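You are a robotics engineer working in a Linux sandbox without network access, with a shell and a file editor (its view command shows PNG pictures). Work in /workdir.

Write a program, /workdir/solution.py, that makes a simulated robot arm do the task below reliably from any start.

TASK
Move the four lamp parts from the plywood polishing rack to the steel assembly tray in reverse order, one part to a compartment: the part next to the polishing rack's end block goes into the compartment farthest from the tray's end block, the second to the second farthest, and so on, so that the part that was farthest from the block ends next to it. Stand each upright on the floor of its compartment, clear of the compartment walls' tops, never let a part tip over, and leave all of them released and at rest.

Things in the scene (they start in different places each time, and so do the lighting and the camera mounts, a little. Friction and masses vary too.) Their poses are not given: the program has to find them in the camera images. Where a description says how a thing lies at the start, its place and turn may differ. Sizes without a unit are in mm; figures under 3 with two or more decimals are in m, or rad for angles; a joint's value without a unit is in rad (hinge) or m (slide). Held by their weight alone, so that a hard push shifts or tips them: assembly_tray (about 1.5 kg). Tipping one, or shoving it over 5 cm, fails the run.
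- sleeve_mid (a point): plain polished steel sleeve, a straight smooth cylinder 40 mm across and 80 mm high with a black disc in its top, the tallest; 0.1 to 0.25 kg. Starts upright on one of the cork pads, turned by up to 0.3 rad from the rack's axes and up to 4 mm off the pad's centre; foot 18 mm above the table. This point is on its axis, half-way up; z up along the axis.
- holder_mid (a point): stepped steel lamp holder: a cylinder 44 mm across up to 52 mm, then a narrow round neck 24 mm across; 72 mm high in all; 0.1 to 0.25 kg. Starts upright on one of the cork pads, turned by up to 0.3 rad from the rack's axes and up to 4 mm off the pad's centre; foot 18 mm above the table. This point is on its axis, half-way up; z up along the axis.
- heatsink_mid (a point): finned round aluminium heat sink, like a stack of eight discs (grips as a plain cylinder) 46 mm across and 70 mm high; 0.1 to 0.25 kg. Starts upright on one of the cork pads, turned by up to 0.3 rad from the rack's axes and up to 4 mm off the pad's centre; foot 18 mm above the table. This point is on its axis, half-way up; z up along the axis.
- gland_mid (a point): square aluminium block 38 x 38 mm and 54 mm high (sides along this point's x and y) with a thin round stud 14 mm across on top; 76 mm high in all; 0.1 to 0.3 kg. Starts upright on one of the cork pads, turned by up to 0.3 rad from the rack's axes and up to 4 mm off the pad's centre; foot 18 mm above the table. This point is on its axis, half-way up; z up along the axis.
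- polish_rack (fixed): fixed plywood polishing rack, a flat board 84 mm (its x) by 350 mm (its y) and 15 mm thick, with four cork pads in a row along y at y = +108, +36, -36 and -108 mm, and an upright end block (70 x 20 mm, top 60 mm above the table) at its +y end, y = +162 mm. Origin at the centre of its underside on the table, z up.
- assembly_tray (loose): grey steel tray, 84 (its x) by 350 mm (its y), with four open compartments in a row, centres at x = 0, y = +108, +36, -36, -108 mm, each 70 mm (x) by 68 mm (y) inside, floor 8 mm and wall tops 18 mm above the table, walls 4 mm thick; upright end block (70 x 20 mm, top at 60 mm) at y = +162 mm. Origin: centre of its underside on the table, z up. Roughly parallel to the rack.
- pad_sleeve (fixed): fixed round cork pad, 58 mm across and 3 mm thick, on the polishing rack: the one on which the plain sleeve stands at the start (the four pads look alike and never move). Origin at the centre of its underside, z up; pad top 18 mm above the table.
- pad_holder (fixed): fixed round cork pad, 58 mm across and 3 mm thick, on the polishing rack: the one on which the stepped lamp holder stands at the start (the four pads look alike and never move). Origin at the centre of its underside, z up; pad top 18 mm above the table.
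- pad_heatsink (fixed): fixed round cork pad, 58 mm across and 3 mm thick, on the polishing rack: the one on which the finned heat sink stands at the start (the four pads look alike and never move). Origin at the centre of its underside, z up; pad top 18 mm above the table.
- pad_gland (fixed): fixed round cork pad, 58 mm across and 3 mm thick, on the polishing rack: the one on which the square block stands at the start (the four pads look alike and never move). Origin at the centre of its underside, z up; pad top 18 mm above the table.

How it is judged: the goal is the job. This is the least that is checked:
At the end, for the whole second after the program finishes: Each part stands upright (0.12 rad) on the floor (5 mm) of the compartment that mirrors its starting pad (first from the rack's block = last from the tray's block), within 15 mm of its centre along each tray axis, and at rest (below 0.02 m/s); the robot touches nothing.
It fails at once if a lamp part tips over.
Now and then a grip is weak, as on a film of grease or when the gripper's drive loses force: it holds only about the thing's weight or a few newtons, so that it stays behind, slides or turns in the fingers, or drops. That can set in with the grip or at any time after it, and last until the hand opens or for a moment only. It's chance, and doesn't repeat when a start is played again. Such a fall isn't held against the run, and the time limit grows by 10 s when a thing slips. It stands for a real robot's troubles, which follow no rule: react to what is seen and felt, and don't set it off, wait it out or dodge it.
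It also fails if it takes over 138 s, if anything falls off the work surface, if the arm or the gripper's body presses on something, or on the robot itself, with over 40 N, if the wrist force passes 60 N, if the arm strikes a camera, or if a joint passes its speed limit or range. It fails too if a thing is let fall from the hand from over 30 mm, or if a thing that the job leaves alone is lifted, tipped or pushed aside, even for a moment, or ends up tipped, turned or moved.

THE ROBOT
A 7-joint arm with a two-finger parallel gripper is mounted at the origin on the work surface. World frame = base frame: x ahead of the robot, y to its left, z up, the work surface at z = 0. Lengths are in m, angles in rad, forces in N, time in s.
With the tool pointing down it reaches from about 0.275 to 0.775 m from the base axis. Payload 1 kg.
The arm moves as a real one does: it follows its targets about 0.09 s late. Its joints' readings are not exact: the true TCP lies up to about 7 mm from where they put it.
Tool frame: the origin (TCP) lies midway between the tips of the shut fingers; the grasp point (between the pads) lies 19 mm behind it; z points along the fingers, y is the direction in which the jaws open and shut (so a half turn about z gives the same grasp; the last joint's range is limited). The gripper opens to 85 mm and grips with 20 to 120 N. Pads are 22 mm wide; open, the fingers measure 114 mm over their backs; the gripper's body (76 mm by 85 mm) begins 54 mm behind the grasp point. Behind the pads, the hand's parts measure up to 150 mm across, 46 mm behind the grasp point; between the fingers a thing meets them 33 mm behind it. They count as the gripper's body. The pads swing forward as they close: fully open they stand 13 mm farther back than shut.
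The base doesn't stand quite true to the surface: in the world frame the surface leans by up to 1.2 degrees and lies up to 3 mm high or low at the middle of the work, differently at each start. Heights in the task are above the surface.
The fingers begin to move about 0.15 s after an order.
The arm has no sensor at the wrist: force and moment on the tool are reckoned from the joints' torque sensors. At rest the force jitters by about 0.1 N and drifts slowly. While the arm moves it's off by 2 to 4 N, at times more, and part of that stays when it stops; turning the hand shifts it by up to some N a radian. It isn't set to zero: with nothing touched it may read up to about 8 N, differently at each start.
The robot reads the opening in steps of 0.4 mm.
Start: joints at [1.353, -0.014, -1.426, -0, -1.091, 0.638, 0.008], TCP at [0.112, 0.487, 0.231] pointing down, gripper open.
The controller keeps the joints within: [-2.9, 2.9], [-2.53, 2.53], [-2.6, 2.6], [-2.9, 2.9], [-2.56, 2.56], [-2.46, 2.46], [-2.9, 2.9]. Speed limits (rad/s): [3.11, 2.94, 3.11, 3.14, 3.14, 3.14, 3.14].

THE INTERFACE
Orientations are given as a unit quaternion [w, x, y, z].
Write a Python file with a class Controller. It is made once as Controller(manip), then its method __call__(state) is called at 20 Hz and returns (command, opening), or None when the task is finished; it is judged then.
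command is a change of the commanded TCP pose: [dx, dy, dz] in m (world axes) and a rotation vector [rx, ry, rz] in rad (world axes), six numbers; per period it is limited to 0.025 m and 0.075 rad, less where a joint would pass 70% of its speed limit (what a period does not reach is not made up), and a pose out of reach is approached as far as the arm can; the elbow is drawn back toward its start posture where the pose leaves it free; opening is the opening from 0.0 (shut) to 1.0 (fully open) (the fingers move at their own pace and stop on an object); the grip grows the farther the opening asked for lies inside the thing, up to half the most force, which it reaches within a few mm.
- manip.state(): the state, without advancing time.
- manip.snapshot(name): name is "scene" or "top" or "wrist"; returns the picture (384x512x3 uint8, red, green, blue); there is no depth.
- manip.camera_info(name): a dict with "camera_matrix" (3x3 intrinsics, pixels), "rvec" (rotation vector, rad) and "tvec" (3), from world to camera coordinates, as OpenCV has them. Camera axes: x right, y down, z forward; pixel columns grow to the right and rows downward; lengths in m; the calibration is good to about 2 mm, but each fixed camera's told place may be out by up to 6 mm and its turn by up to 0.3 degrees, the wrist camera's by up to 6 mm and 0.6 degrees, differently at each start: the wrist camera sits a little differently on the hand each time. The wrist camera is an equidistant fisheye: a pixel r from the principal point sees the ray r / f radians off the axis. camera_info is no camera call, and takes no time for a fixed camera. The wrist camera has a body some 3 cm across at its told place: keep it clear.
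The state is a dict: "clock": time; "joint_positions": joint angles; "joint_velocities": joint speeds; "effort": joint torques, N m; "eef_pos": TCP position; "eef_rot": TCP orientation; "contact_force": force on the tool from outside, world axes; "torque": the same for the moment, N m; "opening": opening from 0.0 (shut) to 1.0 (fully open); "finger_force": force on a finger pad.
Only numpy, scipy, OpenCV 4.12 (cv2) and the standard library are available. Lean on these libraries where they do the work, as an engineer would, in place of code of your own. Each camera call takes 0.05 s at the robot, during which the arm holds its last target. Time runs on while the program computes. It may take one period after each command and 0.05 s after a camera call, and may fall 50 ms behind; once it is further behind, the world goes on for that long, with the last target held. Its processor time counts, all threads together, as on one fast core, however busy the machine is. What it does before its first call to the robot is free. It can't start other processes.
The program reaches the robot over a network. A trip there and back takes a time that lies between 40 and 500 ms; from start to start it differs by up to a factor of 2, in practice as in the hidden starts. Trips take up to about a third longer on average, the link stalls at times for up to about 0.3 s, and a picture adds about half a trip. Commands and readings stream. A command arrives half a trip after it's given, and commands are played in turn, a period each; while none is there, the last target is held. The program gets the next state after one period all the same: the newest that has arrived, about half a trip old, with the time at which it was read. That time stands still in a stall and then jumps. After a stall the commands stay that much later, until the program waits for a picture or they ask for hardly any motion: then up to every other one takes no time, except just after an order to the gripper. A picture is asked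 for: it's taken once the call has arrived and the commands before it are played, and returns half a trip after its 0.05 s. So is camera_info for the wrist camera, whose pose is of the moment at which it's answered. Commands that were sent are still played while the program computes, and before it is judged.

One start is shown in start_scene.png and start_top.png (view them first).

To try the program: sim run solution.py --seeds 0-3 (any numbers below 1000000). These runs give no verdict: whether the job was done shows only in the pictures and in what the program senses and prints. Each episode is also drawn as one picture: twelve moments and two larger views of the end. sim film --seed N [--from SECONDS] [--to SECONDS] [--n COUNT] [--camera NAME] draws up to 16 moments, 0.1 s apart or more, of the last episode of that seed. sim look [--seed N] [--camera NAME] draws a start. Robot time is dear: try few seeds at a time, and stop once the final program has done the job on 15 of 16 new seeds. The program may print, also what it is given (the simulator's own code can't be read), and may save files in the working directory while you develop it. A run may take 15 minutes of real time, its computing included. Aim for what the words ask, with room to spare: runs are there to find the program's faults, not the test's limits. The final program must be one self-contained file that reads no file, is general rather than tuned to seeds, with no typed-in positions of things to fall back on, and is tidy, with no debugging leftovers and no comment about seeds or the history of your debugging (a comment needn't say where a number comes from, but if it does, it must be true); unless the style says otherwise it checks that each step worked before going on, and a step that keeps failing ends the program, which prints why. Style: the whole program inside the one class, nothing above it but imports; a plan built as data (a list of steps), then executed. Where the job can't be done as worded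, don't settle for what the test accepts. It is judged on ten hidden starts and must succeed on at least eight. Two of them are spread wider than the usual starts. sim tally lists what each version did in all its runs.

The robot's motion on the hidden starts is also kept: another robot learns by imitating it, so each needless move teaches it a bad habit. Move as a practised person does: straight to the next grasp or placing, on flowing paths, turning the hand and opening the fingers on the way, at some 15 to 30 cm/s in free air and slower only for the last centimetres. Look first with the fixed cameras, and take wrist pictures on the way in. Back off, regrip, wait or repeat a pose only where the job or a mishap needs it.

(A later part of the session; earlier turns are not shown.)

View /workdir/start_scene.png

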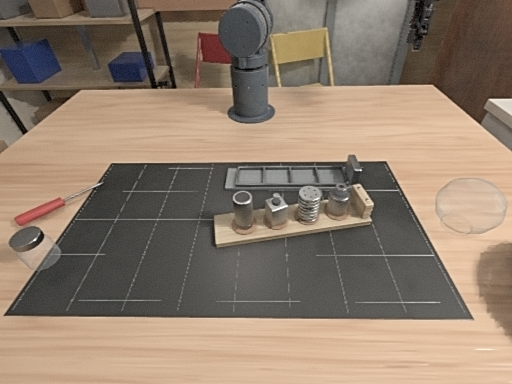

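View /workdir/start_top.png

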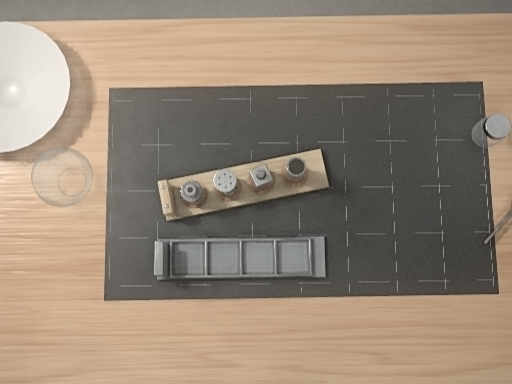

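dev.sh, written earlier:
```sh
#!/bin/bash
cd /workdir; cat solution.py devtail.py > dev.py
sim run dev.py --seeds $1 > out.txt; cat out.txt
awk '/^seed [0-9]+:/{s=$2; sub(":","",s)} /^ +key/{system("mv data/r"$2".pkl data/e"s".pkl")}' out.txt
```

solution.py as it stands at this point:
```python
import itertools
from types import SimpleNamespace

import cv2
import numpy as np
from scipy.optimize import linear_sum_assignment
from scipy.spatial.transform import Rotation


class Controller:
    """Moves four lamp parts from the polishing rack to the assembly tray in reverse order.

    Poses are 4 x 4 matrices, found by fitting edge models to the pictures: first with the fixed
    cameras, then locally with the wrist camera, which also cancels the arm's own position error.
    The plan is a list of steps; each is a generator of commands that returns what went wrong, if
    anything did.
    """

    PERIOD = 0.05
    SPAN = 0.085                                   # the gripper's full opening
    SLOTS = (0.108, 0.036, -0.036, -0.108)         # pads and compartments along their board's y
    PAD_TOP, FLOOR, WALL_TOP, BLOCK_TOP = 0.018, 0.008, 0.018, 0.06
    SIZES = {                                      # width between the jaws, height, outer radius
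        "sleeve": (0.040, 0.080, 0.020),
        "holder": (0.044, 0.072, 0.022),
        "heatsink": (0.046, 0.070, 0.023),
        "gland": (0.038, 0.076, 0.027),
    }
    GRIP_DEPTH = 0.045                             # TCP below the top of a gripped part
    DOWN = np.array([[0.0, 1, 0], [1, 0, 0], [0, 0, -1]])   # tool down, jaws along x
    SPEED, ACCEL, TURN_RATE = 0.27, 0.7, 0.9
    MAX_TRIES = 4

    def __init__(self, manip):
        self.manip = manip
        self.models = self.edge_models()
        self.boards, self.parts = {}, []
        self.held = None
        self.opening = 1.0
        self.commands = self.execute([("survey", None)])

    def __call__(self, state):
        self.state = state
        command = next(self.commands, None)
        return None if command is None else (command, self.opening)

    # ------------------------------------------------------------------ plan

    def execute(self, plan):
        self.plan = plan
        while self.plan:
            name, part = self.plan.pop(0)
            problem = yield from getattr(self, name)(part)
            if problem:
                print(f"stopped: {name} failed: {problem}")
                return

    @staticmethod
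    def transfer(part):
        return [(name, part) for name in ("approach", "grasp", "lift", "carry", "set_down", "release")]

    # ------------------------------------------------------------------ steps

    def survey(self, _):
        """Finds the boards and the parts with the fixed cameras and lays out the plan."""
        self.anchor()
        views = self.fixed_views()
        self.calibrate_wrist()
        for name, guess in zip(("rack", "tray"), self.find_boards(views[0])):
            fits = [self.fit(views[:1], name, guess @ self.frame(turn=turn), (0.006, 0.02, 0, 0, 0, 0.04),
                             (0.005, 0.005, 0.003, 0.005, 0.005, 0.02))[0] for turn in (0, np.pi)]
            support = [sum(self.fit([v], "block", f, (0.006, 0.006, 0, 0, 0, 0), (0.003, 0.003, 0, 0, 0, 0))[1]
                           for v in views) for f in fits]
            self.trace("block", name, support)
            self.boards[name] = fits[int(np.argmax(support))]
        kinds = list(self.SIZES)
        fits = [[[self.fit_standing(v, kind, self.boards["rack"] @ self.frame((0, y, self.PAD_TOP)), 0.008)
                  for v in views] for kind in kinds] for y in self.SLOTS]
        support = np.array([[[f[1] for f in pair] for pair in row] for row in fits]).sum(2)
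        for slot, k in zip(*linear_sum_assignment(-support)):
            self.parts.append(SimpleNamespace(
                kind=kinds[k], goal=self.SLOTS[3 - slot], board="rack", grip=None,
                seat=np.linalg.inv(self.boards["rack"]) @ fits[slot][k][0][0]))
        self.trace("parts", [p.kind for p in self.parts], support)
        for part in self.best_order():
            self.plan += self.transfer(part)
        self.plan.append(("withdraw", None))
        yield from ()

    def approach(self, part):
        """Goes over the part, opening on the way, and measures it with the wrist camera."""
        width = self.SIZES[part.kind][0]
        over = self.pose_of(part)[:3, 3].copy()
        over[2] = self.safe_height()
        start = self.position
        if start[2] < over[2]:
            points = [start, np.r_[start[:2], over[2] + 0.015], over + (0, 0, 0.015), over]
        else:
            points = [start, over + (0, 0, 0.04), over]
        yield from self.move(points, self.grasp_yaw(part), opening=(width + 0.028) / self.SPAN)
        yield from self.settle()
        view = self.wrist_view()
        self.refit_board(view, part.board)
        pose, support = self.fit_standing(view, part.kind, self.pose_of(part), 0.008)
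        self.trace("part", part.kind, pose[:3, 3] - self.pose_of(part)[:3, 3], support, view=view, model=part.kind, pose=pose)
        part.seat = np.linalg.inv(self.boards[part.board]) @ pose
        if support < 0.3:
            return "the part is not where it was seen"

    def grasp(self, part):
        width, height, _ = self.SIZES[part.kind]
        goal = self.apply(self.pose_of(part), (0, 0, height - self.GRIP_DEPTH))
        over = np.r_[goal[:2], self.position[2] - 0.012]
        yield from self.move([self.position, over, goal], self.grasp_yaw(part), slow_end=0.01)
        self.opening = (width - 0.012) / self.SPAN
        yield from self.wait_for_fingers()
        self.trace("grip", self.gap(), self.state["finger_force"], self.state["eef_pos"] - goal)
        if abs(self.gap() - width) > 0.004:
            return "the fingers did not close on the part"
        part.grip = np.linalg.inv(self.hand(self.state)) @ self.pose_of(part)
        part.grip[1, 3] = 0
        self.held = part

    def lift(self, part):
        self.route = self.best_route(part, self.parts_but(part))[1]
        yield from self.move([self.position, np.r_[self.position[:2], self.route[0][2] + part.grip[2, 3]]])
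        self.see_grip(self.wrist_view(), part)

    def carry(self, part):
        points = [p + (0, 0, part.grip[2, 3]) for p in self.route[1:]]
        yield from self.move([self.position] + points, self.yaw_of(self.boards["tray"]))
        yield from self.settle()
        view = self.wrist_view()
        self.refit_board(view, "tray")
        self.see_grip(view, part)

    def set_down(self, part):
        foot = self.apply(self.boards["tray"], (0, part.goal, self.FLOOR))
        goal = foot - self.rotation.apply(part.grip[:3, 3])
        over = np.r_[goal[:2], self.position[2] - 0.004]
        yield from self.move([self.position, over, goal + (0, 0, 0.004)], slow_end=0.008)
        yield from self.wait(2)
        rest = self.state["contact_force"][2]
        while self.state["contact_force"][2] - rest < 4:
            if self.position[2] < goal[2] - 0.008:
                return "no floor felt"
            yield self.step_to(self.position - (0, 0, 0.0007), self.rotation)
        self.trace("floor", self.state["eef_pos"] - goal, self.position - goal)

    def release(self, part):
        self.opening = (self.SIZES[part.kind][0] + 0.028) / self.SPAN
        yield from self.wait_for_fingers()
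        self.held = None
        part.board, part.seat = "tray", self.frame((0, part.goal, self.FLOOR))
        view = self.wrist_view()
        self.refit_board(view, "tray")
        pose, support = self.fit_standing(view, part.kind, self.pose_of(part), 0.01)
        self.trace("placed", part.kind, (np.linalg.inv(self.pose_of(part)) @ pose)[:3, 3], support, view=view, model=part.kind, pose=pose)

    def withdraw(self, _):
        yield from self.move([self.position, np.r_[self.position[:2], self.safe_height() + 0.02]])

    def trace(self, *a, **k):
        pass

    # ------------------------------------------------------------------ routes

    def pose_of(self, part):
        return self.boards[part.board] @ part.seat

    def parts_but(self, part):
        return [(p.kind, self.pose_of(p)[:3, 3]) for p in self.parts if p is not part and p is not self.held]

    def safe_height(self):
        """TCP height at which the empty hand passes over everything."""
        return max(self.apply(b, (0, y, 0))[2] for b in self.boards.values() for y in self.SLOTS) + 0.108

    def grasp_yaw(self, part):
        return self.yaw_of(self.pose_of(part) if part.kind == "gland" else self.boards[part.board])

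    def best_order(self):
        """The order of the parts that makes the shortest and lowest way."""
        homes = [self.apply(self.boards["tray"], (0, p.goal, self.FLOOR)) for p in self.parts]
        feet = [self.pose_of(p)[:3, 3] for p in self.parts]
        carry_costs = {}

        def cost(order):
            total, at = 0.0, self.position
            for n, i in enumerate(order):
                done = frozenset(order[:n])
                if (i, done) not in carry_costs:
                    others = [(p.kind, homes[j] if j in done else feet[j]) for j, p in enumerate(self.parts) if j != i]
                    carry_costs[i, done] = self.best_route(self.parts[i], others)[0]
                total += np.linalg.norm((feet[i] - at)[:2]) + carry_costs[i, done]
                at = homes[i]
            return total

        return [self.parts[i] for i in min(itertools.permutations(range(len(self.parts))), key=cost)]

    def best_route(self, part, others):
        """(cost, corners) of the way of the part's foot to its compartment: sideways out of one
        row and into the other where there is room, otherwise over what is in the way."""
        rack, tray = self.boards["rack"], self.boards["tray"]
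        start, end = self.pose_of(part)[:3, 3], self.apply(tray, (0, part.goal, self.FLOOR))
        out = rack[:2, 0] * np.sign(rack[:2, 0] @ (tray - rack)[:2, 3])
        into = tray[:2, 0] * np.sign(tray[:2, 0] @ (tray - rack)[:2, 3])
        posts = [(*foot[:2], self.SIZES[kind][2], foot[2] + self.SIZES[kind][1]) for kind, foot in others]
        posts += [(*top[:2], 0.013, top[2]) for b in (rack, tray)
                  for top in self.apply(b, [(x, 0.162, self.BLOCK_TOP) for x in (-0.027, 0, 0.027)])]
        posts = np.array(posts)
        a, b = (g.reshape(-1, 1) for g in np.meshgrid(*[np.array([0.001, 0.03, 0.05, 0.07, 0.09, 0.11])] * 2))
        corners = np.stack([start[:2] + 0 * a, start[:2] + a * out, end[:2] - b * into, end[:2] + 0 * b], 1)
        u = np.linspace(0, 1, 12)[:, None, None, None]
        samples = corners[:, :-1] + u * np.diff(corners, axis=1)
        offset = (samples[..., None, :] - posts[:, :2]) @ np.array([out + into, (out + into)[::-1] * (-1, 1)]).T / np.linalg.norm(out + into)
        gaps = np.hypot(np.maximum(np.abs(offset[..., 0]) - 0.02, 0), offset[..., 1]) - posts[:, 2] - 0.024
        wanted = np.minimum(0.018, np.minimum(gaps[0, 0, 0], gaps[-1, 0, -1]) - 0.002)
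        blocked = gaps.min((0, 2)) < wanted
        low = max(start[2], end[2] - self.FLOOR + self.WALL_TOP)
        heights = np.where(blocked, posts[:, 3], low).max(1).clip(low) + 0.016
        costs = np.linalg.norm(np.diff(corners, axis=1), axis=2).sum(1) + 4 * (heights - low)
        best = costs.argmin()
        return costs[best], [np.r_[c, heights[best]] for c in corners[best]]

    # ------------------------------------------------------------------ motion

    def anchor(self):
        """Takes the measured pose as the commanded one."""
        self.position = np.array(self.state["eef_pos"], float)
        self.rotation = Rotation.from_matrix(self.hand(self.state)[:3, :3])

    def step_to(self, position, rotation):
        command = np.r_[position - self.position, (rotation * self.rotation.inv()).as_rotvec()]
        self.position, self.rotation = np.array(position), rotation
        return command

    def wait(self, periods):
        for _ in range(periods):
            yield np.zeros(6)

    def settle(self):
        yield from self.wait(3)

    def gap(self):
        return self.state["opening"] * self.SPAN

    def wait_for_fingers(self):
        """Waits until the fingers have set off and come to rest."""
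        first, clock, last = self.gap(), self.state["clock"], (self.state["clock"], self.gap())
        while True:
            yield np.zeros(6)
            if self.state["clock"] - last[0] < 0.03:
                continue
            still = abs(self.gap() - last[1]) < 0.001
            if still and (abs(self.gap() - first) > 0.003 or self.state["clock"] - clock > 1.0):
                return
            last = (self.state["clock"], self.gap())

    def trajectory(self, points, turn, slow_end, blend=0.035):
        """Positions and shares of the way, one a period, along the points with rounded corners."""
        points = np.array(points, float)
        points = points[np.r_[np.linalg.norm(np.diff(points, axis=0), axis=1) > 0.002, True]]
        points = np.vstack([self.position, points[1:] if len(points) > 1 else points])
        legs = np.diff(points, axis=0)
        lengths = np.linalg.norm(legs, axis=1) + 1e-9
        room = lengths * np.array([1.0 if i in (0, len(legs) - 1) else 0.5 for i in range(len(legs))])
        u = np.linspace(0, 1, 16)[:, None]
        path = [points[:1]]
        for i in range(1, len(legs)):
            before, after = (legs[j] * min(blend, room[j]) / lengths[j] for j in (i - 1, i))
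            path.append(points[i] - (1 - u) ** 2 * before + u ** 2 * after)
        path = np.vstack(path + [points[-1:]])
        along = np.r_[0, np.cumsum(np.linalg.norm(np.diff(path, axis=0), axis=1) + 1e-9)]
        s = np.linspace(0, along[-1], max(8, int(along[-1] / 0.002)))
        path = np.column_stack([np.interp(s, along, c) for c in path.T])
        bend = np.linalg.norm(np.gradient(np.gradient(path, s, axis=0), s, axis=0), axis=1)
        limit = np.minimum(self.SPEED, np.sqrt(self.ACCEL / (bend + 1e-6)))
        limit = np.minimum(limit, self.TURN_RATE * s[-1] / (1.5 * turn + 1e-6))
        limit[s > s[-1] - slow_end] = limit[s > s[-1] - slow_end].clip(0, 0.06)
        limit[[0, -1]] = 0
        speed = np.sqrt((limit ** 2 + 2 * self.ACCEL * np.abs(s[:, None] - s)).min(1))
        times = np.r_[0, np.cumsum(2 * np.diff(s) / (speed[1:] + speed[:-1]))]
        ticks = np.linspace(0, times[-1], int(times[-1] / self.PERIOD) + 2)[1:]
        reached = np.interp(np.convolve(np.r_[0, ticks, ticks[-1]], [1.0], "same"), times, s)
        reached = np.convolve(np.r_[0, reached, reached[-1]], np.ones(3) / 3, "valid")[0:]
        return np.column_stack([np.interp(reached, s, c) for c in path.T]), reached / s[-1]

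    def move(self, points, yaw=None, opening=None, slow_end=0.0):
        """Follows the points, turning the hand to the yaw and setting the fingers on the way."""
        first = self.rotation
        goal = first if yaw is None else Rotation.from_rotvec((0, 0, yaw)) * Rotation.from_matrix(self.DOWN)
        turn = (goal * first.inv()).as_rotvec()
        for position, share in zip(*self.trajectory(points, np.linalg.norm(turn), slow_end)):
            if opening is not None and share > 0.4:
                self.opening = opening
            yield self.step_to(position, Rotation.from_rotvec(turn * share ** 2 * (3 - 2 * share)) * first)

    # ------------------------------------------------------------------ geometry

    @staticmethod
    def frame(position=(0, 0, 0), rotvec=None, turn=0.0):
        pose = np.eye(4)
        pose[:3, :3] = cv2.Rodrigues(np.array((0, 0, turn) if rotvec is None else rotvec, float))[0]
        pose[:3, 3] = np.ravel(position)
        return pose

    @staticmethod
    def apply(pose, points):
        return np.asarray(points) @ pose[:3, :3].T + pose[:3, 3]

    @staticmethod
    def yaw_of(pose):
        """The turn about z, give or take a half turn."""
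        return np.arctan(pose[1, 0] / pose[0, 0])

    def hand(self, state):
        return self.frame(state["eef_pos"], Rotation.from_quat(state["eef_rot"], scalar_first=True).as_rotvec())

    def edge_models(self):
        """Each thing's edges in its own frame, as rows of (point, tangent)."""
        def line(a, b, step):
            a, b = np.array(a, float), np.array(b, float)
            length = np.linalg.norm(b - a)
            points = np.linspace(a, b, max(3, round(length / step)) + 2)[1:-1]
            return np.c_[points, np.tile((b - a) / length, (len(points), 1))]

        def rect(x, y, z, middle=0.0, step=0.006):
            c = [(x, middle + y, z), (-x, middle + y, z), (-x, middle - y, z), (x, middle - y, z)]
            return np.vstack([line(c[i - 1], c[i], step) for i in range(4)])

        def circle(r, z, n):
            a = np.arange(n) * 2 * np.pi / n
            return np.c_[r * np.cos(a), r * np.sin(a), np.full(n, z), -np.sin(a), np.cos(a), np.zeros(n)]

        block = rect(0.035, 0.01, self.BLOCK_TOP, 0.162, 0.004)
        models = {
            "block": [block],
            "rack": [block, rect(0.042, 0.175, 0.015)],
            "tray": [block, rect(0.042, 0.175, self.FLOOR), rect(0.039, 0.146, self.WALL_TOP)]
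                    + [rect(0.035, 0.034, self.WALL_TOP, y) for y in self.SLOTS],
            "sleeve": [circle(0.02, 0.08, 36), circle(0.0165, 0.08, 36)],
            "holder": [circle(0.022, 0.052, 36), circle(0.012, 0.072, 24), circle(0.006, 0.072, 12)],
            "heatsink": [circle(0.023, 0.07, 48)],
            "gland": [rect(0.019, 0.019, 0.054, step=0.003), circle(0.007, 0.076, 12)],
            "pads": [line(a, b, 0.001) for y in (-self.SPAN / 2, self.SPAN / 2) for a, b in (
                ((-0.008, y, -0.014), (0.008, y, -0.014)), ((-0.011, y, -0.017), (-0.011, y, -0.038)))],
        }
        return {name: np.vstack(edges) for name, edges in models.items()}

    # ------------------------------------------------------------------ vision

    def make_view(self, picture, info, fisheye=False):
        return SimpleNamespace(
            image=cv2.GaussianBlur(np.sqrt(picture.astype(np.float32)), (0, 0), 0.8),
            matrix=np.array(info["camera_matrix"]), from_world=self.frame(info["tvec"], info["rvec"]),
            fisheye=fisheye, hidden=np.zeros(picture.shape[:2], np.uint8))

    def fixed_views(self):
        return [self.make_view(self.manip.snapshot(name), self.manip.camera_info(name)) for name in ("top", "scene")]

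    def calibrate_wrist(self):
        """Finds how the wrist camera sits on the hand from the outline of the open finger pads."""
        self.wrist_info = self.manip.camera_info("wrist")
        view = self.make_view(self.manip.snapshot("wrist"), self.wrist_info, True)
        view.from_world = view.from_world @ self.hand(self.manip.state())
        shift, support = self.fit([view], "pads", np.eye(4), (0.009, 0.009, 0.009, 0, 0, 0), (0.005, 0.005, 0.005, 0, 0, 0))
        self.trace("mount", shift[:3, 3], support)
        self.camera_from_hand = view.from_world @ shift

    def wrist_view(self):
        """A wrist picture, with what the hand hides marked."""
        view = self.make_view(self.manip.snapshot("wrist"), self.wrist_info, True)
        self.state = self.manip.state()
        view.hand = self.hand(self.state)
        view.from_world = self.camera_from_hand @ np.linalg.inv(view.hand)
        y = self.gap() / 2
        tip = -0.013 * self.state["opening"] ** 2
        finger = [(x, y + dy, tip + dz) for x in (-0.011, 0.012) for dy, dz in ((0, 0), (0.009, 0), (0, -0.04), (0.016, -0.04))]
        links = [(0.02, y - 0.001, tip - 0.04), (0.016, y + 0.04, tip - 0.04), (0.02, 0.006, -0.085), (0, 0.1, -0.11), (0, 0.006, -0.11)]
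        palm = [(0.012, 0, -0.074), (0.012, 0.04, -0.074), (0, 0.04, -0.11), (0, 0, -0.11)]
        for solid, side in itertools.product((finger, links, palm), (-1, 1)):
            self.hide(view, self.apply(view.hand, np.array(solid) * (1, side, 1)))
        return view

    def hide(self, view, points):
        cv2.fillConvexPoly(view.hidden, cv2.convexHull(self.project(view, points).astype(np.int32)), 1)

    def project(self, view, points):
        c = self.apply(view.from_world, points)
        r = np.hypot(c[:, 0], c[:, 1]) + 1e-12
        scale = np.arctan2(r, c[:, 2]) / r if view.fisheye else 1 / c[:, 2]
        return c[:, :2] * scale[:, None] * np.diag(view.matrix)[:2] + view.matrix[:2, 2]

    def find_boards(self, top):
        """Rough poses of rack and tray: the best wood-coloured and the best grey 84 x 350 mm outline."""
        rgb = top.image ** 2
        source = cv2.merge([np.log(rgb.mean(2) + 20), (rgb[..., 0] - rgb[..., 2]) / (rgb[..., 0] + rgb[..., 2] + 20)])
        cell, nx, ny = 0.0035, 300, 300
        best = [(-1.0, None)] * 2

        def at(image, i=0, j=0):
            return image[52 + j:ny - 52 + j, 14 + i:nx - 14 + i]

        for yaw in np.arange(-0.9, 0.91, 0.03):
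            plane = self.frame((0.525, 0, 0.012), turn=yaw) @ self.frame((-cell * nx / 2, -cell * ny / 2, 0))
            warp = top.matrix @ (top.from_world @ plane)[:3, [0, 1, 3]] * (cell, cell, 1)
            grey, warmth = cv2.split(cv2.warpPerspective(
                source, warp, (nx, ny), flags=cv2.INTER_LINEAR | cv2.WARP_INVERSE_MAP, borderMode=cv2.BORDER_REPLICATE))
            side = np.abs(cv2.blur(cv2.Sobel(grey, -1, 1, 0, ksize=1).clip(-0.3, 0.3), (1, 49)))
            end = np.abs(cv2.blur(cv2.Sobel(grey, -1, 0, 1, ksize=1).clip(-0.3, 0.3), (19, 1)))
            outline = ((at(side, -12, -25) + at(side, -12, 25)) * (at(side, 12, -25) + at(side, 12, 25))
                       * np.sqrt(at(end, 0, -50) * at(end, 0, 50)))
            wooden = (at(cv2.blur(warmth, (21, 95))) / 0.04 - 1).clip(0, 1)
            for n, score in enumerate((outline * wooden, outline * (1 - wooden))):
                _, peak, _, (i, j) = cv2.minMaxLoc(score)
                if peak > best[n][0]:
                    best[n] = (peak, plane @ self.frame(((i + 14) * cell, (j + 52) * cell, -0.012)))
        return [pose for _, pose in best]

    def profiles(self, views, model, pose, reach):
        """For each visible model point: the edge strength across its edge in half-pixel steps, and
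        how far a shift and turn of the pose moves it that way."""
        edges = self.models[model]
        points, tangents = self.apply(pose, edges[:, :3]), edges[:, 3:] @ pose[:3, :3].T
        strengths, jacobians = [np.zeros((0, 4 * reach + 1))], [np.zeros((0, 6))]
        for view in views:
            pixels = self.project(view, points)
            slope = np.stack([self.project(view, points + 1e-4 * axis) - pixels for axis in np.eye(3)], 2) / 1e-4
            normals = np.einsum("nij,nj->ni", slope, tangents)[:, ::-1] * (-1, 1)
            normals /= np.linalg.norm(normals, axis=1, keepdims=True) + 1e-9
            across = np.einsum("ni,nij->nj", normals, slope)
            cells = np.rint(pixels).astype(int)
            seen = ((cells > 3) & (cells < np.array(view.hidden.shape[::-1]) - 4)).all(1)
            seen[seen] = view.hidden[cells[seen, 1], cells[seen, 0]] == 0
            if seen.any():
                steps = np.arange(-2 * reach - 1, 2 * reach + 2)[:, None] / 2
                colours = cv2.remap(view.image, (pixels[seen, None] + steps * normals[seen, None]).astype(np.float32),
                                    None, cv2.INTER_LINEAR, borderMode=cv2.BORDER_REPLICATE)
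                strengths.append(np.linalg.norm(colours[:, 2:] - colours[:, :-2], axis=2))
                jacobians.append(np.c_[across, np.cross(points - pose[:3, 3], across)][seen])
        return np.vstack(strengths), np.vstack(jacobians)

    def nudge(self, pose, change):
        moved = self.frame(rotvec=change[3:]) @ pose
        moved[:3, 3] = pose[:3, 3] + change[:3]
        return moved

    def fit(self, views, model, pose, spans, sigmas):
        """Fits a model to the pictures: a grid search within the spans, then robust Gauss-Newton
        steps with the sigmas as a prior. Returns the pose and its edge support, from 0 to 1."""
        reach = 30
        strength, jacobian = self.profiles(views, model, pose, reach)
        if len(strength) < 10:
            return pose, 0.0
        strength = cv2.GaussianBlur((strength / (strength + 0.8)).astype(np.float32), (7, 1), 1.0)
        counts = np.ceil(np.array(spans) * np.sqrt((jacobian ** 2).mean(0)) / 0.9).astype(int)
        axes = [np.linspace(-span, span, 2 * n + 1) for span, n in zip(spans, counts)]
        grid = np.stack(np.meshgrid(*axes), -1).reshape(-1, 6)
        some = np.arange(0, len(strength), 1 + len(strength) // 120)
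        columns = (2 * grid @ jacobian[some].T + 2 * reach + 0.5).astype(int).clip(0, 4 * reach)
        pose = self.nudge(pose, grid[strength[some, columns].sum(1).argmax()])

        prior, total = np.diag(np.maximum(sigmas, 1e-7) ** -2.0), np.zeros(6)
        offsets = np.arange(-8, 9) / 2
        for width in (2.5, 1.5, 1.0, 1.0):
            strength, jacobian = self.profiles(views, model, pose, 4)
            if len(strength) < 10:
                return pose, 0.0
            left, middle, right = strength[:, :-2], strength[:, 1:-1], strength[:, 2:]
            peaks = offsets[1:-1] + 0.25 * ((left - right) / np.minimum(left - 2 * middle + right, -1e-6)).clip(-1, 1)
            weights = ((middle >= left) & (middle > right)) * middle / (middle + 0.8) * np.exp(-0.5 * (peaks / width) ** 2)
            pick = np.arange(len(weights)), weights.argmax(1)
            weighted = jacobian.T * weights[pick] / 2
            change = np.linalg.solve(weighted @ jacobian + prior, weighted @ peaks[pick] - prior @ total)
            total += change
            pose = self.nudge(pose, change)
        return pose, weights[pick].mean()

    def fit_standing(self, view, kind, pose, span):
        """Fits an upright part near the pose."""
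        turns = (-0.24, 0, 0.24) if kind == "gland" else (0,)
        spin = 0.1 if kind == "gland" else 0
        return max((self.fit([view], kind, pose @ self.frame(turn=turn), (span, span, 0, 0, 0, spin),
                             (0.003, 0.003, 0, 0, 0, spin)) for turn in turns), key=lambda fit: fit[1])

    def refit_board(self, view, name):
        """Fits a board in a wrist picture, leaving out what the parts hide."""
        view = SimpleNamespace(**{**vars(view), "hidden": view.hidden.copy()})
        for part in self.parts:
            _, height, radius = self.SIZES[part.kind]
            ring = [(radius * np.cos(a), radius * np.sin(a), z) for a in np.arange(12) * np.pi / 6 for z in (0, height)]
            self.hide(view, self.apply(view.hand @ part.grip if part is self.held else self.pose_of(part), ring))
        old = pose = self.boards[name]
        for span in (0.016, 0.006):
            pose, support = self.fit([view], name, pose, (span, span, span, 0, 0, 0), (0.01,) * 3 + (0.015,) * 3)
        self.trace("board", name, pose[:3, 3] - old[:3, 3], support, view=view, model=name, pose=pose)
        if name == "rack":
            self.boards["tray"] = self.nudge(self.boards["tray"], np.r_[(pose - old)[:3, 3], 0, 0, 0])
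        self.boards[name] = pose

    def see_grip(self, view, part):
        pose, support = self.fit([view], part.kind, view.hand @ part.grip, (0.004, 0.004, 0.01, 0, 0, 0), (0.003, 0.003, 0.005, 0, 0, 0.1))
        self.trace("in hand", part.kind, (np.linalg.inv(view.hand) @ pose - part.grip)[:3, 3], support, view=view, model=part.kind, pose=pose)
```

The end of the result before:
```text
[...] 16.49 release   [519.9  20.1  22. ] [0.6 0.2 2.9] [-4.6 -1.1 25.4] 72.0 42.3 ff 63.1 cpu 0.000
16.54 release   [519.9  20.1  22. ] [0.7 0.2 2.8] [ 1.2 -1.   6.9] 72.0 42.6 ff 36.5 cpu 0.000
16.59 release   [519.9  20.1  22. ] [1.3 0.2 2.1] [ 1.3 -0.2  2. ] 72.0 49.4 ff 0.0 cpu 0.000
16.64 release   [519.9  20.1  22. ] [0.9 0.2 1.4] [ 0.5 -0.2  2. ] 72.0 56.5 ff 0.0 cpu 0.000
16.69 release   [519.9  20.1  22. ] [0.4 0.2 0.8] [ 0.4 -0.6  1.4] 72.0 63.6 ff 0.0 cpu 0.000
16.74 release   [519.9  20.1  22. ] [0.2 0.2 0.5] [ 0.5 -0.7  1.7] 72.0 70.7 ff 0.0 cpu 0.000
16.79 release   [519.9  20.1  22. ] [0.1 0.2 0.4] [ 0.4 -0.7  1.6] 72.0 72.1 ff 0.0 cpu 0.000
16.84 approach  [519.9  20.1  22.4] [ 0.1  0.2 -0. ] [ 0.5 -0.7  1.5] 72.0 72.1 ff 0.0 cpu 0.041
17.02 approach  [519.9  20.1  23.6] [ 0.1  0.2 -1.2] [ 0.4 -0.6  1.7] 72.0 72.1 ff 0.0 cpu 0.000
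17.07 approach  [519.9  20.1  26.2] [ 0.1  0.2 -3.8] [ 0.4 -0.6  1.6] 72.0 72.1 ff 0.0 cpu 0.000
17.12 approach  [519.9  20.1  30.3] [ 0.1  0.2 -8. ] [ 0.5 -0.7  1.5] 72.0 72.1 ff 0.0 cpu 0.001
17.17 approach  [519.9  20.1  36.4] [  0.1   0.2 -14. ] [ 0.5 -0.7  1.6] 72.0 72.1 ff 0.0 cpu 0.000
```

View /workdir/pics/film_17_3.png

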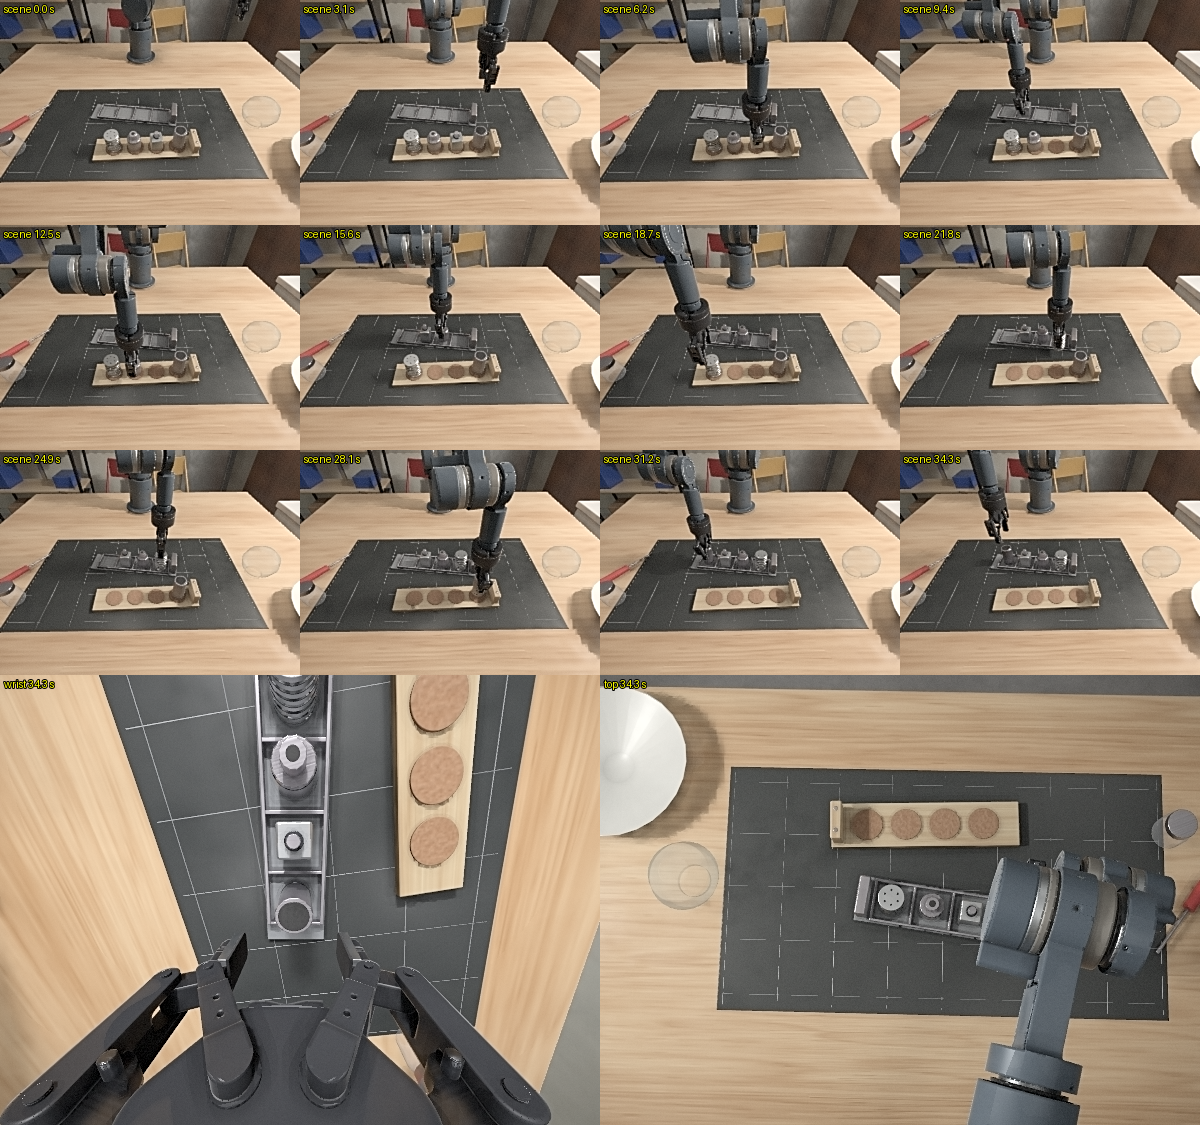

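```bash
cd /workdir; python3 - <<'E'
s=open('solution.py').read()
s=s.replace('''"rack": [block, rect(0.042, 0.175, 0.015)],''','''"rack": [block, rect(0.042, 0.175, 0.015)] + [circle(0.029, self.PAD_TOP, 36, y) for y in self.SLOTS],''')
s=s.replace('''def circle(r, z, n):''','''def circle(r, z, n, middle=0.0):''').replace("np.c_[r * np.cos(a), r * np.sin(a), np.full","np.c_[r * np.cos(a), middle + r * np.sin(a), np.full")
s=s.replace('''        pose = self.nudge(pose, grid[strength[some, columns].sum(1).argmax()])
''','''        unlikely = ((grid / np.maximum(spans, 1e-7)) ** 2).sum(1)
        pose = self.nudge(pose, grid[(strength[some, columns].mean(1) - 0.02 * unlikely).argmax()])
''')
s=s.replace('''        for solid, side in itertools.product((finger, links, palm), (-1, 1)):
            self.hide(view, self.apply(view.hand, np.array(solid) * (1, side, 1)))
''','''        view.solids = [self.apply(view.hand, np.array(solid) * (1, side, 1)) for solid in (finger, links, palm) for side in (-1, 1)]
        for solid in view.solids[-2:]:
            self.hide(view, solid)
''')
s=s.replace('''        for part in self.parts:
            _, height''','''        for solid in view.solids:
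            self.hide(view, solid)
        for part in self.parts:
            _, height''')
s=s.replace("(0.012, 0, -0.074), (0.012, 0.04, -0.074), (0, 0.04, -0.11)","(0.012, 0, -0.077), (0.012, 0.06, -0.077), (0, 0.06, -0.11)")
s=s.replace("(0.004, 0.004, 0.01, 0, 0, 0), (0.003, 0.003, 0.005, 0, 0, 0.1)","(0, 0.003, 0.04, 0, 0, 0), (0.001, 0.001, 0.01, 0, 0, 0.1)")
open('solution.py','w').write(s)
E
./dev.sh 0-2; ./dev.sh 4-8; for i in 0 1 2 4 5 6 7 8; do echo == $i; python3 show.py $i | grep -v "block\|parts"| awk '{printf "%s | ", $0} /placed/{print ""}' | sed 's/#[0-9]*//g'; done
```

```text
seed 0: ran (37.73 s, 0.42 s of it while the program computed)
  peaks (forces smoothed over 0.04 s; joint_speed as a share of its limit): {'wrist_N': 25.75, 'joint_speed': 0.31}
  printed:
    key 89280
seed 1: ran (35.9 s, 0.36 s of it while the program computed)
  peaks (forces smoothed over 0.04 s; joint_speed as a share of its limit): {'wrist_N': 31.17, 'joint_speed': 0.33}
  printed:
    key 82987
seed 2: ran (36.28 s, 0.44 s of it while the program computed)
  peaks (forces smoothed over 0.04 s; joint_speed as a share of its limit): {'wrist_N': 25.86, 'joint_speed': 0.27}
  printed:
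    key 88374
seed 0 drawn, picture: /workdir/pics/film_20_0.png
seed 1 drawn, picture: /workdir/pics/film_20_1.png
seed 2 drawn, picture: /workdir/pics/film_20_2.png
3 run
seed 4: ran (34.46 s, 0.33 s of it while the program computed)
  peaks (forces smoothed over 0.04 s; joint_speed as a share of its limit): {'wrist_N': 25.53, 'joint_speed': 0.28}
  printed:
    key 87513
seed 5: ran (33.54 s, 0.41 s of it while the program computed)
  peaks (forces smoothed over 0.04 s; joint_speed as a share of its limit): {'wrist_N': 28.42, 'joint_speed': 0.27}
  printed:
    key 46139
seed 6: stopped at 7.76 s: the force at the wrist passed 60 N (7.76 s, 0.29 s of it while the program computed)
  peaks (forces smoothed over 0.04 s; joint_speed as a share of its limit): {'wrist_N': 61.05, 'joint_speed': 0.23}
  printed:
    key 43215
seed 7: ran (35.36 s, 0.42 s of it while the program computed)
  peaks (forces smoothed over 0.04 s; joint_speed as a share of its limit): {'wrist_N': 28.27, 'joint_speed': 0.27}
  printed:
    key 14295
seed 8: ran (19.61 s, 0.32 s of it while the program computed)
  peaks (forces smoothed over 0.04 s; joint_speed as a share of its limit): {'wrist_N': 26.47, 'joint_speed': 0.28}
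  printed:
    key 16199
    stopped: set_down failed: no floor felt
seed 4 drawn, picture: /workdir/pics/film_25_4.png
seed 5 drawn, picture: /workdir/pics/film_25_5.png
seed 6 drawn, picture: /workdir/pics/film_25_6.png
seed 7 drawn, picture: /workdir/pics/film_25_7.png
seed 8 drawn, picture: /workdir/pics/film_25_8.png
5 run
== 0
0.00 mount [-4.1, 1.8, -2.8] 0.8319  | 4.68 board rack [-8.8, -3.1, -7.6] 0.7218  | 4.68 part gland [0.5, -0.0, -0.0] 0.4544  | 6.03 grip 0.037 62.399 [0.7, 0.0, 1.1]  | 6.62 in hand gland [-0.3, -0.3, 1.2] 0.4912  | 9.51 board tray [2.2, -0.7, 0.5] 0.5216  | 9.51 in hand gland [-2.7, -0.5, 6.3] 0.4548  | 10.71 floor [0.3, 0.6, -0.4] [0.0, 0.0, -3.7]  | 11.34 board tray [-0.1, 0.3, -0.6] 0.5146  | 11.34 placed gland [-8.5, 1.0, -0.1] 0.4011  | 
13.68 board rack [2.4, -0.1, -0.6] 0.6228  | 13.68 part sleeve [2.6, -0.1, -0.0] 0.5071  | 14.93 grip 0.0387 59.9522 [0.6, 0.5, 1.0]  | 15.53 in hand sleeve [-1.2, -0.9, 0.4] 0.5463  | 17.07 board tray [-4.6, 0.1, 1.5] 0.6845  | 17.07 in hand sleeve [-2.8, -1.1, 2.4] 0.6134  | 18.32 floor [0.3, -0.1, -1.3] [0.0, 0.0, -4.4]  | 18.96 board tray [-0.2, 0.2, -0.3] 0.7346  | 18.96 placed sleeve [-0.2, -1.4, 0.0] 0.4569  | 
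21.14 board rack [-1.7, 0.5, -0.2] 0.6821  | 21.14 part holder [-0.7, 0.1, -0.0] 0.4975  | 22.44 grip 0.0423 60.8338 [0.7, -0.0, 1.1]  | 23.02 in hand holder [1.0, -0.4, -2.3] 0.3628  | 25.46 board tray [3.4, -0.9, 1.4] 0.5718  | 25.46 in hand holder [0.7, -0.2, -1.7] 0.3607  | 26.66 floor [0.1, 0.5, -1.7] [0.0, 0.0, -4.4]  | 27.30 board tray [-0.2, 1.0, -0.2] 0.6455  | 27.30 placed holder [-0.0, -0.2, -0.0] 0.3735  | 
29.64 board rack [0.8, -1.1, 0.5] 0.5913  | 29.64 part heatsink [-0.4, 0.3, -0.0] 0.5852  | 31.09 grip 0.0448 60.9015 [0.4, 0.4, 0.6]  | 31.85 in hand heatsink [1.5, -0.8, -3.1] 0.4438  | 33.53 board tray [-1.4, 0.1, -0.9] 0.6827  | 33.53 in hand heatsink [-2.2, -0.4, 2.2] 0.4177  | 34.83 floor [0.2, 0.3, -2.0] [0.0, 0.0, -5.1]  | 35.47 board tray [-0.1, 0.2, -0.3] 0.7334  | 35.47 placed heatsink [-0.2, 1.1, -0.0] 0.6148  | 
== 1
0.00 mount [-3.3, -4.1, -1.9] 0.8327  | 4.27 board rack [1.1, -12.3, -7.6] 0.7068  | 4.27 part heatsink [-0.2, -1.0, 0.0] 0.5654  | 5.57 grip 0.0448 60.3045 [0.8, -0.2, 1.4]  | 6.13 in hand heatsink [1.9, 0.1, -2.0] 0.5797  | 8.90 board tray [1.3, -1.1, 5.6] 0.5141  | 8.90 in hand heatsink [1.6, 0.2, -1.9] 0.5954  | 10.06 floor [0.1, 0.8, -0.1] [0.0, 0.0, -3.0]  | 10.68 board tray [0.0, -2.7, 3.6] 0.4419  | 10.68 placed heatsink [1.1, 3.8, 0.1] 0.5589  | 
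13.39 board rack [0.5, 0.1, -0.5] 0.6722  | 13.39 part gland [-0.6, 0.5, -0.0] 0.3885  | 14.69 grip 0.037 61.7535 [0.8, 0.3, 1.2]  | 15.31 in hand gland [-2.4, -0.8, 2.3] 0.4179  | 17.48 board tray [-0.6, 3.3, -2.7] 0.5775  | 17.48 in hand gland [-0.2, 0.4, -23.5] 0.3693  | 18.73 floor [0.2, 0.5, -1.6] [0.0, 0.0, -4.4]  | 19.34 board tray [-0.7, -0.3, 0.5] 0.595  | 19.34 placed gland [7.6, -0.7, 0.3] 0.3413  | 
21.30 board rack [1.3, -0.6, 1.3] 0.6551  | 21.30 part holder [-2.2, 0.1, -0.0] 0.4344  | 22.60 grip 0.0423 60.9586 [0.8, 0.5, 1.2]  | 23.22 in hand holder [-0.4, -0.7, -1.2] 0.3561  | 24.63 board tray [-3.1, 1.2, -2.8] 0.6852  | 24.63 in hand holder [0.2, -0.5, -1.9] 0.3397  | 25.88 floor [0.2, 0.4, -1.7] [0.0, 0.0, -4.4]  | 26.50 board tray [0.1, 0.2, 0.3] 0.7078  | 26.50 placed holder [-2.1, 0.6, -0.1] 0.4112  | 
28.47 board rack [-0.8, -0.3, -0.6] 0.6065  | 28.47 part sleeve [0.5, -0.1, -0.0] 0.4911  | 29.72 grip 0.0387 59.8433 [0.7, 0.3, 1.0]  | 30.32 in hand sleeve [2.4, 0.0, -4.8] 0.3226  | 31.89 board tray [1.7, -0.3, 0.8] 0.6517  | 31.89 in hand sleeve [3.4, -0.2, -6.3] 0.3939  | 33.09 floor [0.1, 0.4, -2.0] [0.0, 0.0, -4.4]  | 33.71 board tray [0.1, 0.2, 0.4] 0.6945  | 33.71 placed sleeve [-2.0, 0.8, -0.1] 0.4092  | 
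== 2
0.00 mount [-5.3, 0.7, -0.1] 0.803  | 4.38 board rack [-8.6, -3.2, -11.3] 0.7343  | 4.38 part gland [-0.2, 0.0, -0.0] 0.4816  | 5.67 grip 0.0366 63.2537 [0.7, 0.1, 1.0]  | 6.24 in hand gland [-1.7, -0.3, 3.6] 0.5249  | 8.51 board tray [-0.1, -0.7, 2.6] 0.6113  | 8.51 in hand gland [-0.9, -0.2, 1.8] 0.4675  | 9.76 floor [0.2, 0.7, -1.6] [0.0, 0.0, -4.4]  | 10.38 board tray [-0.5, -0.0, -0.0] 0.6715  | 10.38 placed gland [-8.1, 1.9, -0.1] 0.3763  | 
12.67 board rack [0.2, -0.6, -0.2] 0.6281  | 12.67 part sleeve [0.2, 0.1, -0.0] 0.5166  | 13.92 grip 0.0384 60.3269 [0.8, 0.0, 1.0]  | 14.48 in hand sleeve [-1.5, -0.4, 0.5] 0.5658  | 16.20 board tray [-0.2, 0.7, 0.2] 0.6611  | 16.20 in hand sleeve [-1.8, -0.5, 0.7] 0.5642  | 17.45 floor [0.2, 0.2, -2.6] [0.0, 0.0, -5.1]  | 18.07 board tray [-1.0, -4.0, -0.4] 0.6887  | 18.07 placed sleeve [-0.9, 5.0, -0.1] 0.4484  | 
19.88 board rack [0.7, 0.1, 2.1] 0.6232  | 19.88 part heatsink [0.3, -1.4, -0.0] 0.5808  | 21.13 grip 0.0448 61.3529 [0.9, 0.4, 1.0]  | 21.70 in hand heatsink [0.4, -0.4, -1.6] 0.5928  | 22.92 board tray [0.0, 4.8, -2.2] 0.6653  | 22.92 in hand heatsink [0.4, -0.6, -1.4] 0.5843  | 24.17 floor [0.2, 0.7, -1.9] [0.0, 0.0, -4.4]  | 24.78 board tray [-1.1, -4.6, 0.1] 0.6568  | 24.78 placed heatsink [-0.4, 7.4, -0.1] 0.6461  | 
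27.05 board rack [-1.1, 1.3, -2.3] 0.6677  | 27.05 part holder [0.1, -0.0, -0.0] 0.4784  | 28.35 grip 0.0423 60.6887 [0.7, -0.1, 1.1]  | 29.16 in hand holder [-1.6, -0.3, 0.6] 0.451  | 32.02 board tray [3.7, 1.9, 0.6] 0.5401  | 32.02 in hand holder [-1.3, 0.2, 0.8] 0.395  | 33.42 floor [0.2, 0.4, -1.1] [0.0, 0.0, -3.7]  | 34.04 board tray [-0.9, 0.9, 0.5] 0.5225  | 34.04 placed holder [-0.7, 0.9, -0.0] 0.384  | 
== 4
0.00 mount [-0.2, 0.1, 4.0] 0.7923  | 3.69 board rack [3.4, -2.4, -5.1] 0.6062  | 3.69 part gland [0.9, 0.2, -0.0] 0.5369  | 4.94 grip 0.0366 62.6357 [0.8, 0.7, 1.2]  | 5.76 in hand gland [-1.7, -0.1, 4.1] 0.4494  | 8.43 board tray [-2.9, 1.2, 0.8] 0.6383  | 8.43 in hand gland [-0.9, -0.1, 2.2] 0.4448  | 9.82 floor [0.2, 0.4, -1.1] [0.0, 0.0, -3.7]  | 10.44 board tray [-0.2, 0.3, -0.4] 0.7051  | 10.44 placed gland [-2.9, -4.7, -0.1] 0.3073  | 
12.50 board rack [-3.3, 0.3, -1.9] 0.7224  | 12.50 part sleeve [-0.5, -1.7, -0.0] 0.5749  | 13.70 grip 0.0387 60.011 [0.6, 0.2, 0.9]  | 14.27 in hand sleeve [-0.7, -0.8, -0.5] 0.5001  | 15.48 board tray [6.9, -1.1, 2.5] 0.4627  | 15.48 in hand sleeve [-0.3, -0.5, -1.2] 0.4334  | 16.78 floor [0.2, 0.4, -2.1] [0.0, 0.0, -5.1]  | 17.40 board tray [-0.8, -0.2, 0.4] 0.5453  | 17.40 placed sleeve [0.6, 1.1, 0.0] 0.4679  | 
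19.11 board rack [0.5, 0.2, 0.5] 0.673  | 19.11 part holder [-0.7, -1.9, -0.0] 0.4616  | 20.36 grip 0.0423 61.432 [0.7, 1.1, 1.1]  | 20.93 in hand holder [0.3, -0.2, -1.6] 0.3665  | 22.34 board tray [-1.0, -0.2, 2.9] 0.5507  | 22.34 in hand holder [-0.3, -0.3, -0.4] 0.401  | 23.69 floor [0.2, 0.3, -4.0] [0.0, 0.0, -6.5]  | 24.31 board tray [-0.2, 0.2, -2.3] 0.5986  | 24.31 placed holder [0.6, 1.0, 0.0] 0.3715  | 
26.38 board rack [1.3, -0.7, 1.0] 0.5827  | 26.38 part heatsink [-0.1, -1.5, 0.0] 0.4936  | 27.68 grip 0.0448 61.2938 [0.7, 0.6, 1.2]  | 28.23 in hand heatsink [1.1, -0.7, -2.7] 0.4109  | 30.35 board tray [-2.1, 1.7, -2.5] 0.6627  | 30.35 in hand heatsink [3.5, -0.2, 1.3] 0.4016  | 31.60 floor [0.1, 0.2, -1.8] [0.0, 0.0, -4.4]  | 32.22 board tray [-0.4, -0.6, -0.1] 0.6937  | 32.22 placed heatsink [-0.8, 1.7, 0.0] 0.5999  | 
== 5
0.00 mount [3.2, 1.3, 1.8] 0.8247  | 4.36 board rack [-0.6, -2.6, -8.5] 0.6571  | 4.36 part sleeve [-0.4, 0.4, -0.0] 0.5563  | 5.61 grip 0.0384 60.1448 [0.7, 0.4, 1.1]  | 6.17 in hand sleeve [-1.9, -0.3, 2.0] 0.5708  | 8.19 board tray [-1.2, -1.1, 5.8] 0.5353  | 8.19 in hand sleeve [-1.7, -0.4, 1.5] 0.5796  | 9.29 floor [0.1, 0.7, -1.2] [0.0, 0.0, -3.7]  | 9.91 board tray [-0.1, 0.1, 0.1] 0.5563  | 9.91 placed sleeve [0.2, 0.3, -0.0] 0.4444  | 
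11.78 board rack [0.5, 1.0, 0.3] 0.61  | 11.78 part gland [-1.0, 0.5, -0.0] 0.3914  | 13.03 grip 0.037 62.1822 [0.8, 0.1, 1.1]  | 13.60 in hand gland [-1.4, -0.0, 2.7] 0.452  | 14.97 board tray [-0.7, -0.8, -0.2] 0.7011  | 14.97 in hand gland [-1.3, -0.1, 2.4] 0.4681  | 16.17 floor [0.2, 0.2, -1.5] [0.0, 0.0, -4.4]  | 16.78 board tray [0.0, 0.4, -0.2] 0.7393  | 16.78 placed gland [2.3, 0.4, 0.0] 0.3373  | 
18.64 board rack [-0.3, -0.9, -1.1] 0.5803  | 18.64 part holder [-0.2, 0.4, -0.0] 0.4724  | 19.89 grip 0.0423 60.7663 [0.8, 0.4, 1.2]  | 20.46 in hand holder [-1.8, -0.2, 1.9] 0.4472  | 21.88 board tray [0.8, 0.3, 4.2] 0.5935  | 21.88 in hand holder [-0.4, 0.1, -1.0] 0.3916  | 23.23 floor [0.2, 0.5, -3.8] [0.0, 0.0, -6.5]  | 23.84 board tray [-0.2, 0.0, -2.9] 0.6998  | 23.84 placed holder [0.5, 0.6, -0.0] 0.3558  | 
25.66 board rack [0.8, -0.2, 1.4] 0.5703  | 25.66 part heatsink [-0.1, 0.5, -0.0] 0.5423  | 26.91 grip 0.0448 61.192 [0.8, 0.4, 1.2]  | 27.47 in hand heatsink [0.3, -0.5, -1.4] 0.6016  | 29.48 board tray [-1.4, 1.7, -2.2] 0.6847  | 29.48 in hand heatsink [0.6, -0.4, -2.0] 0.5563  | 30.68 floor [0.2, 0.2, -0.8] [0.0, 0.0, -3.7]  | 31.30 board tray [-0.0, -0.3, 0.6] 0.7121  | 31.30 placed heatsink [-0.2, 0.7, -0.0] 0.6149  | 
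== 6
0.00 mount [-1.1, 1.7, -5.1] 0.8242  | 3.67 board rack [-0.5, -0.5, -3.6] 0.6253  | 3.67 part sleeve [-0.7, -2.9, -0.0] 0.4713  | 4.92 grip 0.0387 58.7177 [0.6, 0.5, 1.0]  | 5.49 in hand sleeve [-2.0, -0.2, 13.5] 0.3372  | 7.22 board tray [22.4, -8.2, -7.1] 0.2898  | 7.22 in hand sleeve [-0.7, 0.4, 29.6] 0.3196  | == 7
0.00 mount [-1.1, -1.7, -2.2] 0.8626  | 4.06 board rack [0.9, -1.9, -7.2] 0.6237  | 4.06 part gland [0.2, -0.1, -0.0] 0.5133  | 5.36 grip 0.0366 62.5801 [0.8, 0.6, 1.2]  | 5.95 in hand gland [-1.0, 0.2, 1.9] 0.4481  | 7.95 board tray [-3.1, 0.7, 2.8] 0.7103  | 7.95 in hand gland [-1.2, 0.1, 2.4] 0.505  | 9.15 floor [0.1, 0.4, -1.1] [0.0, 0.0, -3.7]  | 9.80 board tray [-0.0, 0.3, 0.5] 0.6981  | 9.80 placed gland [-2.1, 1.1, -0.0] 0.3653  | 
11.88 board rack [-2.5, 0.7, -2.1] 0.6645  | 11.88 part heatsink [0.6, -0.5, 0.0] 0.5505  | 13.18 grip 0.0448 61.9237 [0.8, 0.4, 1.1]  | 13.77 in hand heatsink [0.9, 0.3, -1.4] 0.5395  | 15.41 board tray [4.9, -1.2, 1.7] 0.5307  | 15.41 in hand heatsink [1.1, 0.4, -1.9] 0.5382  | 16.56 floor [0.1, 0.2, -1.1] [0.0, 0.0, -3.7]  | 17.20 board tray [-0.2, 0.4, 0.3] 0.5035  | 17.20 placed heatsink [1.2, 1.5, -0.0] 0.5962  | 
19.33 board rack [0.9, -0.9, 0.6] 0.594  | 19.33 part sleeve [0.4, 0.3, -0.0] 0.4978  | 20.58 grip 0.0387 60.4206 [0.6, 0.3, 1.0]  | 21.18 in hand sleeve [-1.4, -0.0, 0.8] 0.5783  | 22.72 board tray [-1.4, 0.2, 3.6] 0.5719  | 22.72 in hand sleeve [-1.8, -0.1, 1.0] 0.5679  | 24.12 floor [0.1, 0.4, -4.6] [0.0, 0.0, -7.2]  | 24.76 board tray [-0.0, 0.3, -1.9] 0.5821  | 24.76 placed sleeve [0.4, -0.3, -0.0] 0.3852  | 
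27.05 board rack [1.9, 0.1, 2.2] 0.5885  | 27.05 part holder [-0.5, -1.8, -0.0] 0.4811  | 28.35 grip 0.0423 62.3557 [0.8, 0.8, 1.2]  | 29.00 in hand holder [0.6, -0.3, -1.4] 0.424  | 31.40 board tray [-4.6, 0.1, -5.5] 0.6979  | 31.40 in hand holder [-2.9, -0.5, 7.0] 0.4702  | 32.50 floor [0.4, 0.0, 1.5] [0.0, 0.0, -1.6]  | 33.15 board tray [-0.1, 0.5, 0.4] 0.6607  | 33.15 placed holder [-0.7, 1.2, -0.0] 0.4337  | 
== 8
0.00 mount [-2.3, -2.3, -1.8] 0.8062  | 3.41 board rack [-1.9, -0.6, -8.9] 0.6296  | 3.41 part holder [-1.2, -1.1, -0.0] 0.5144  | 4.76 grip 0.0423 60.5933 [0.7, 0.5, 1.1]  | 5.35 in hand holder [-1.2, -0.2, 0.2] 0.3788  | 8.15 board tray [-0.2, 1.1, -1.4] 0.715  | 8.15 in hand holder [-0.1, -0.4, -0.1] 0.3836  | 9.40 floor [0.3, 0.4, -1.2] [0.0, 0.0, -4.4]  | 10.05 board tray [-0.6, 0.1, 0.2] 0.7546  | 10.05 placed holder [-1.2, 0.8, -0.0] 0.4029  | 
12.62 board rack [-0.4, 0.8, -1.5] 0.6713  | 12.62 part gland [-1.3, -2.0, -0.0] 0.4824  | 13.92 grip 0.037 62.8961 [0.8, 0.3, 1.0]  | 14.76 in hand gland [0.1, -1.0, 38.7] 0.3078  | 16.45 board tray [1.7, -1.0, -2.3] 0.5259  | 16.45 in hand gland [-0.9, -0.1, 2.1] 0.454  |
```

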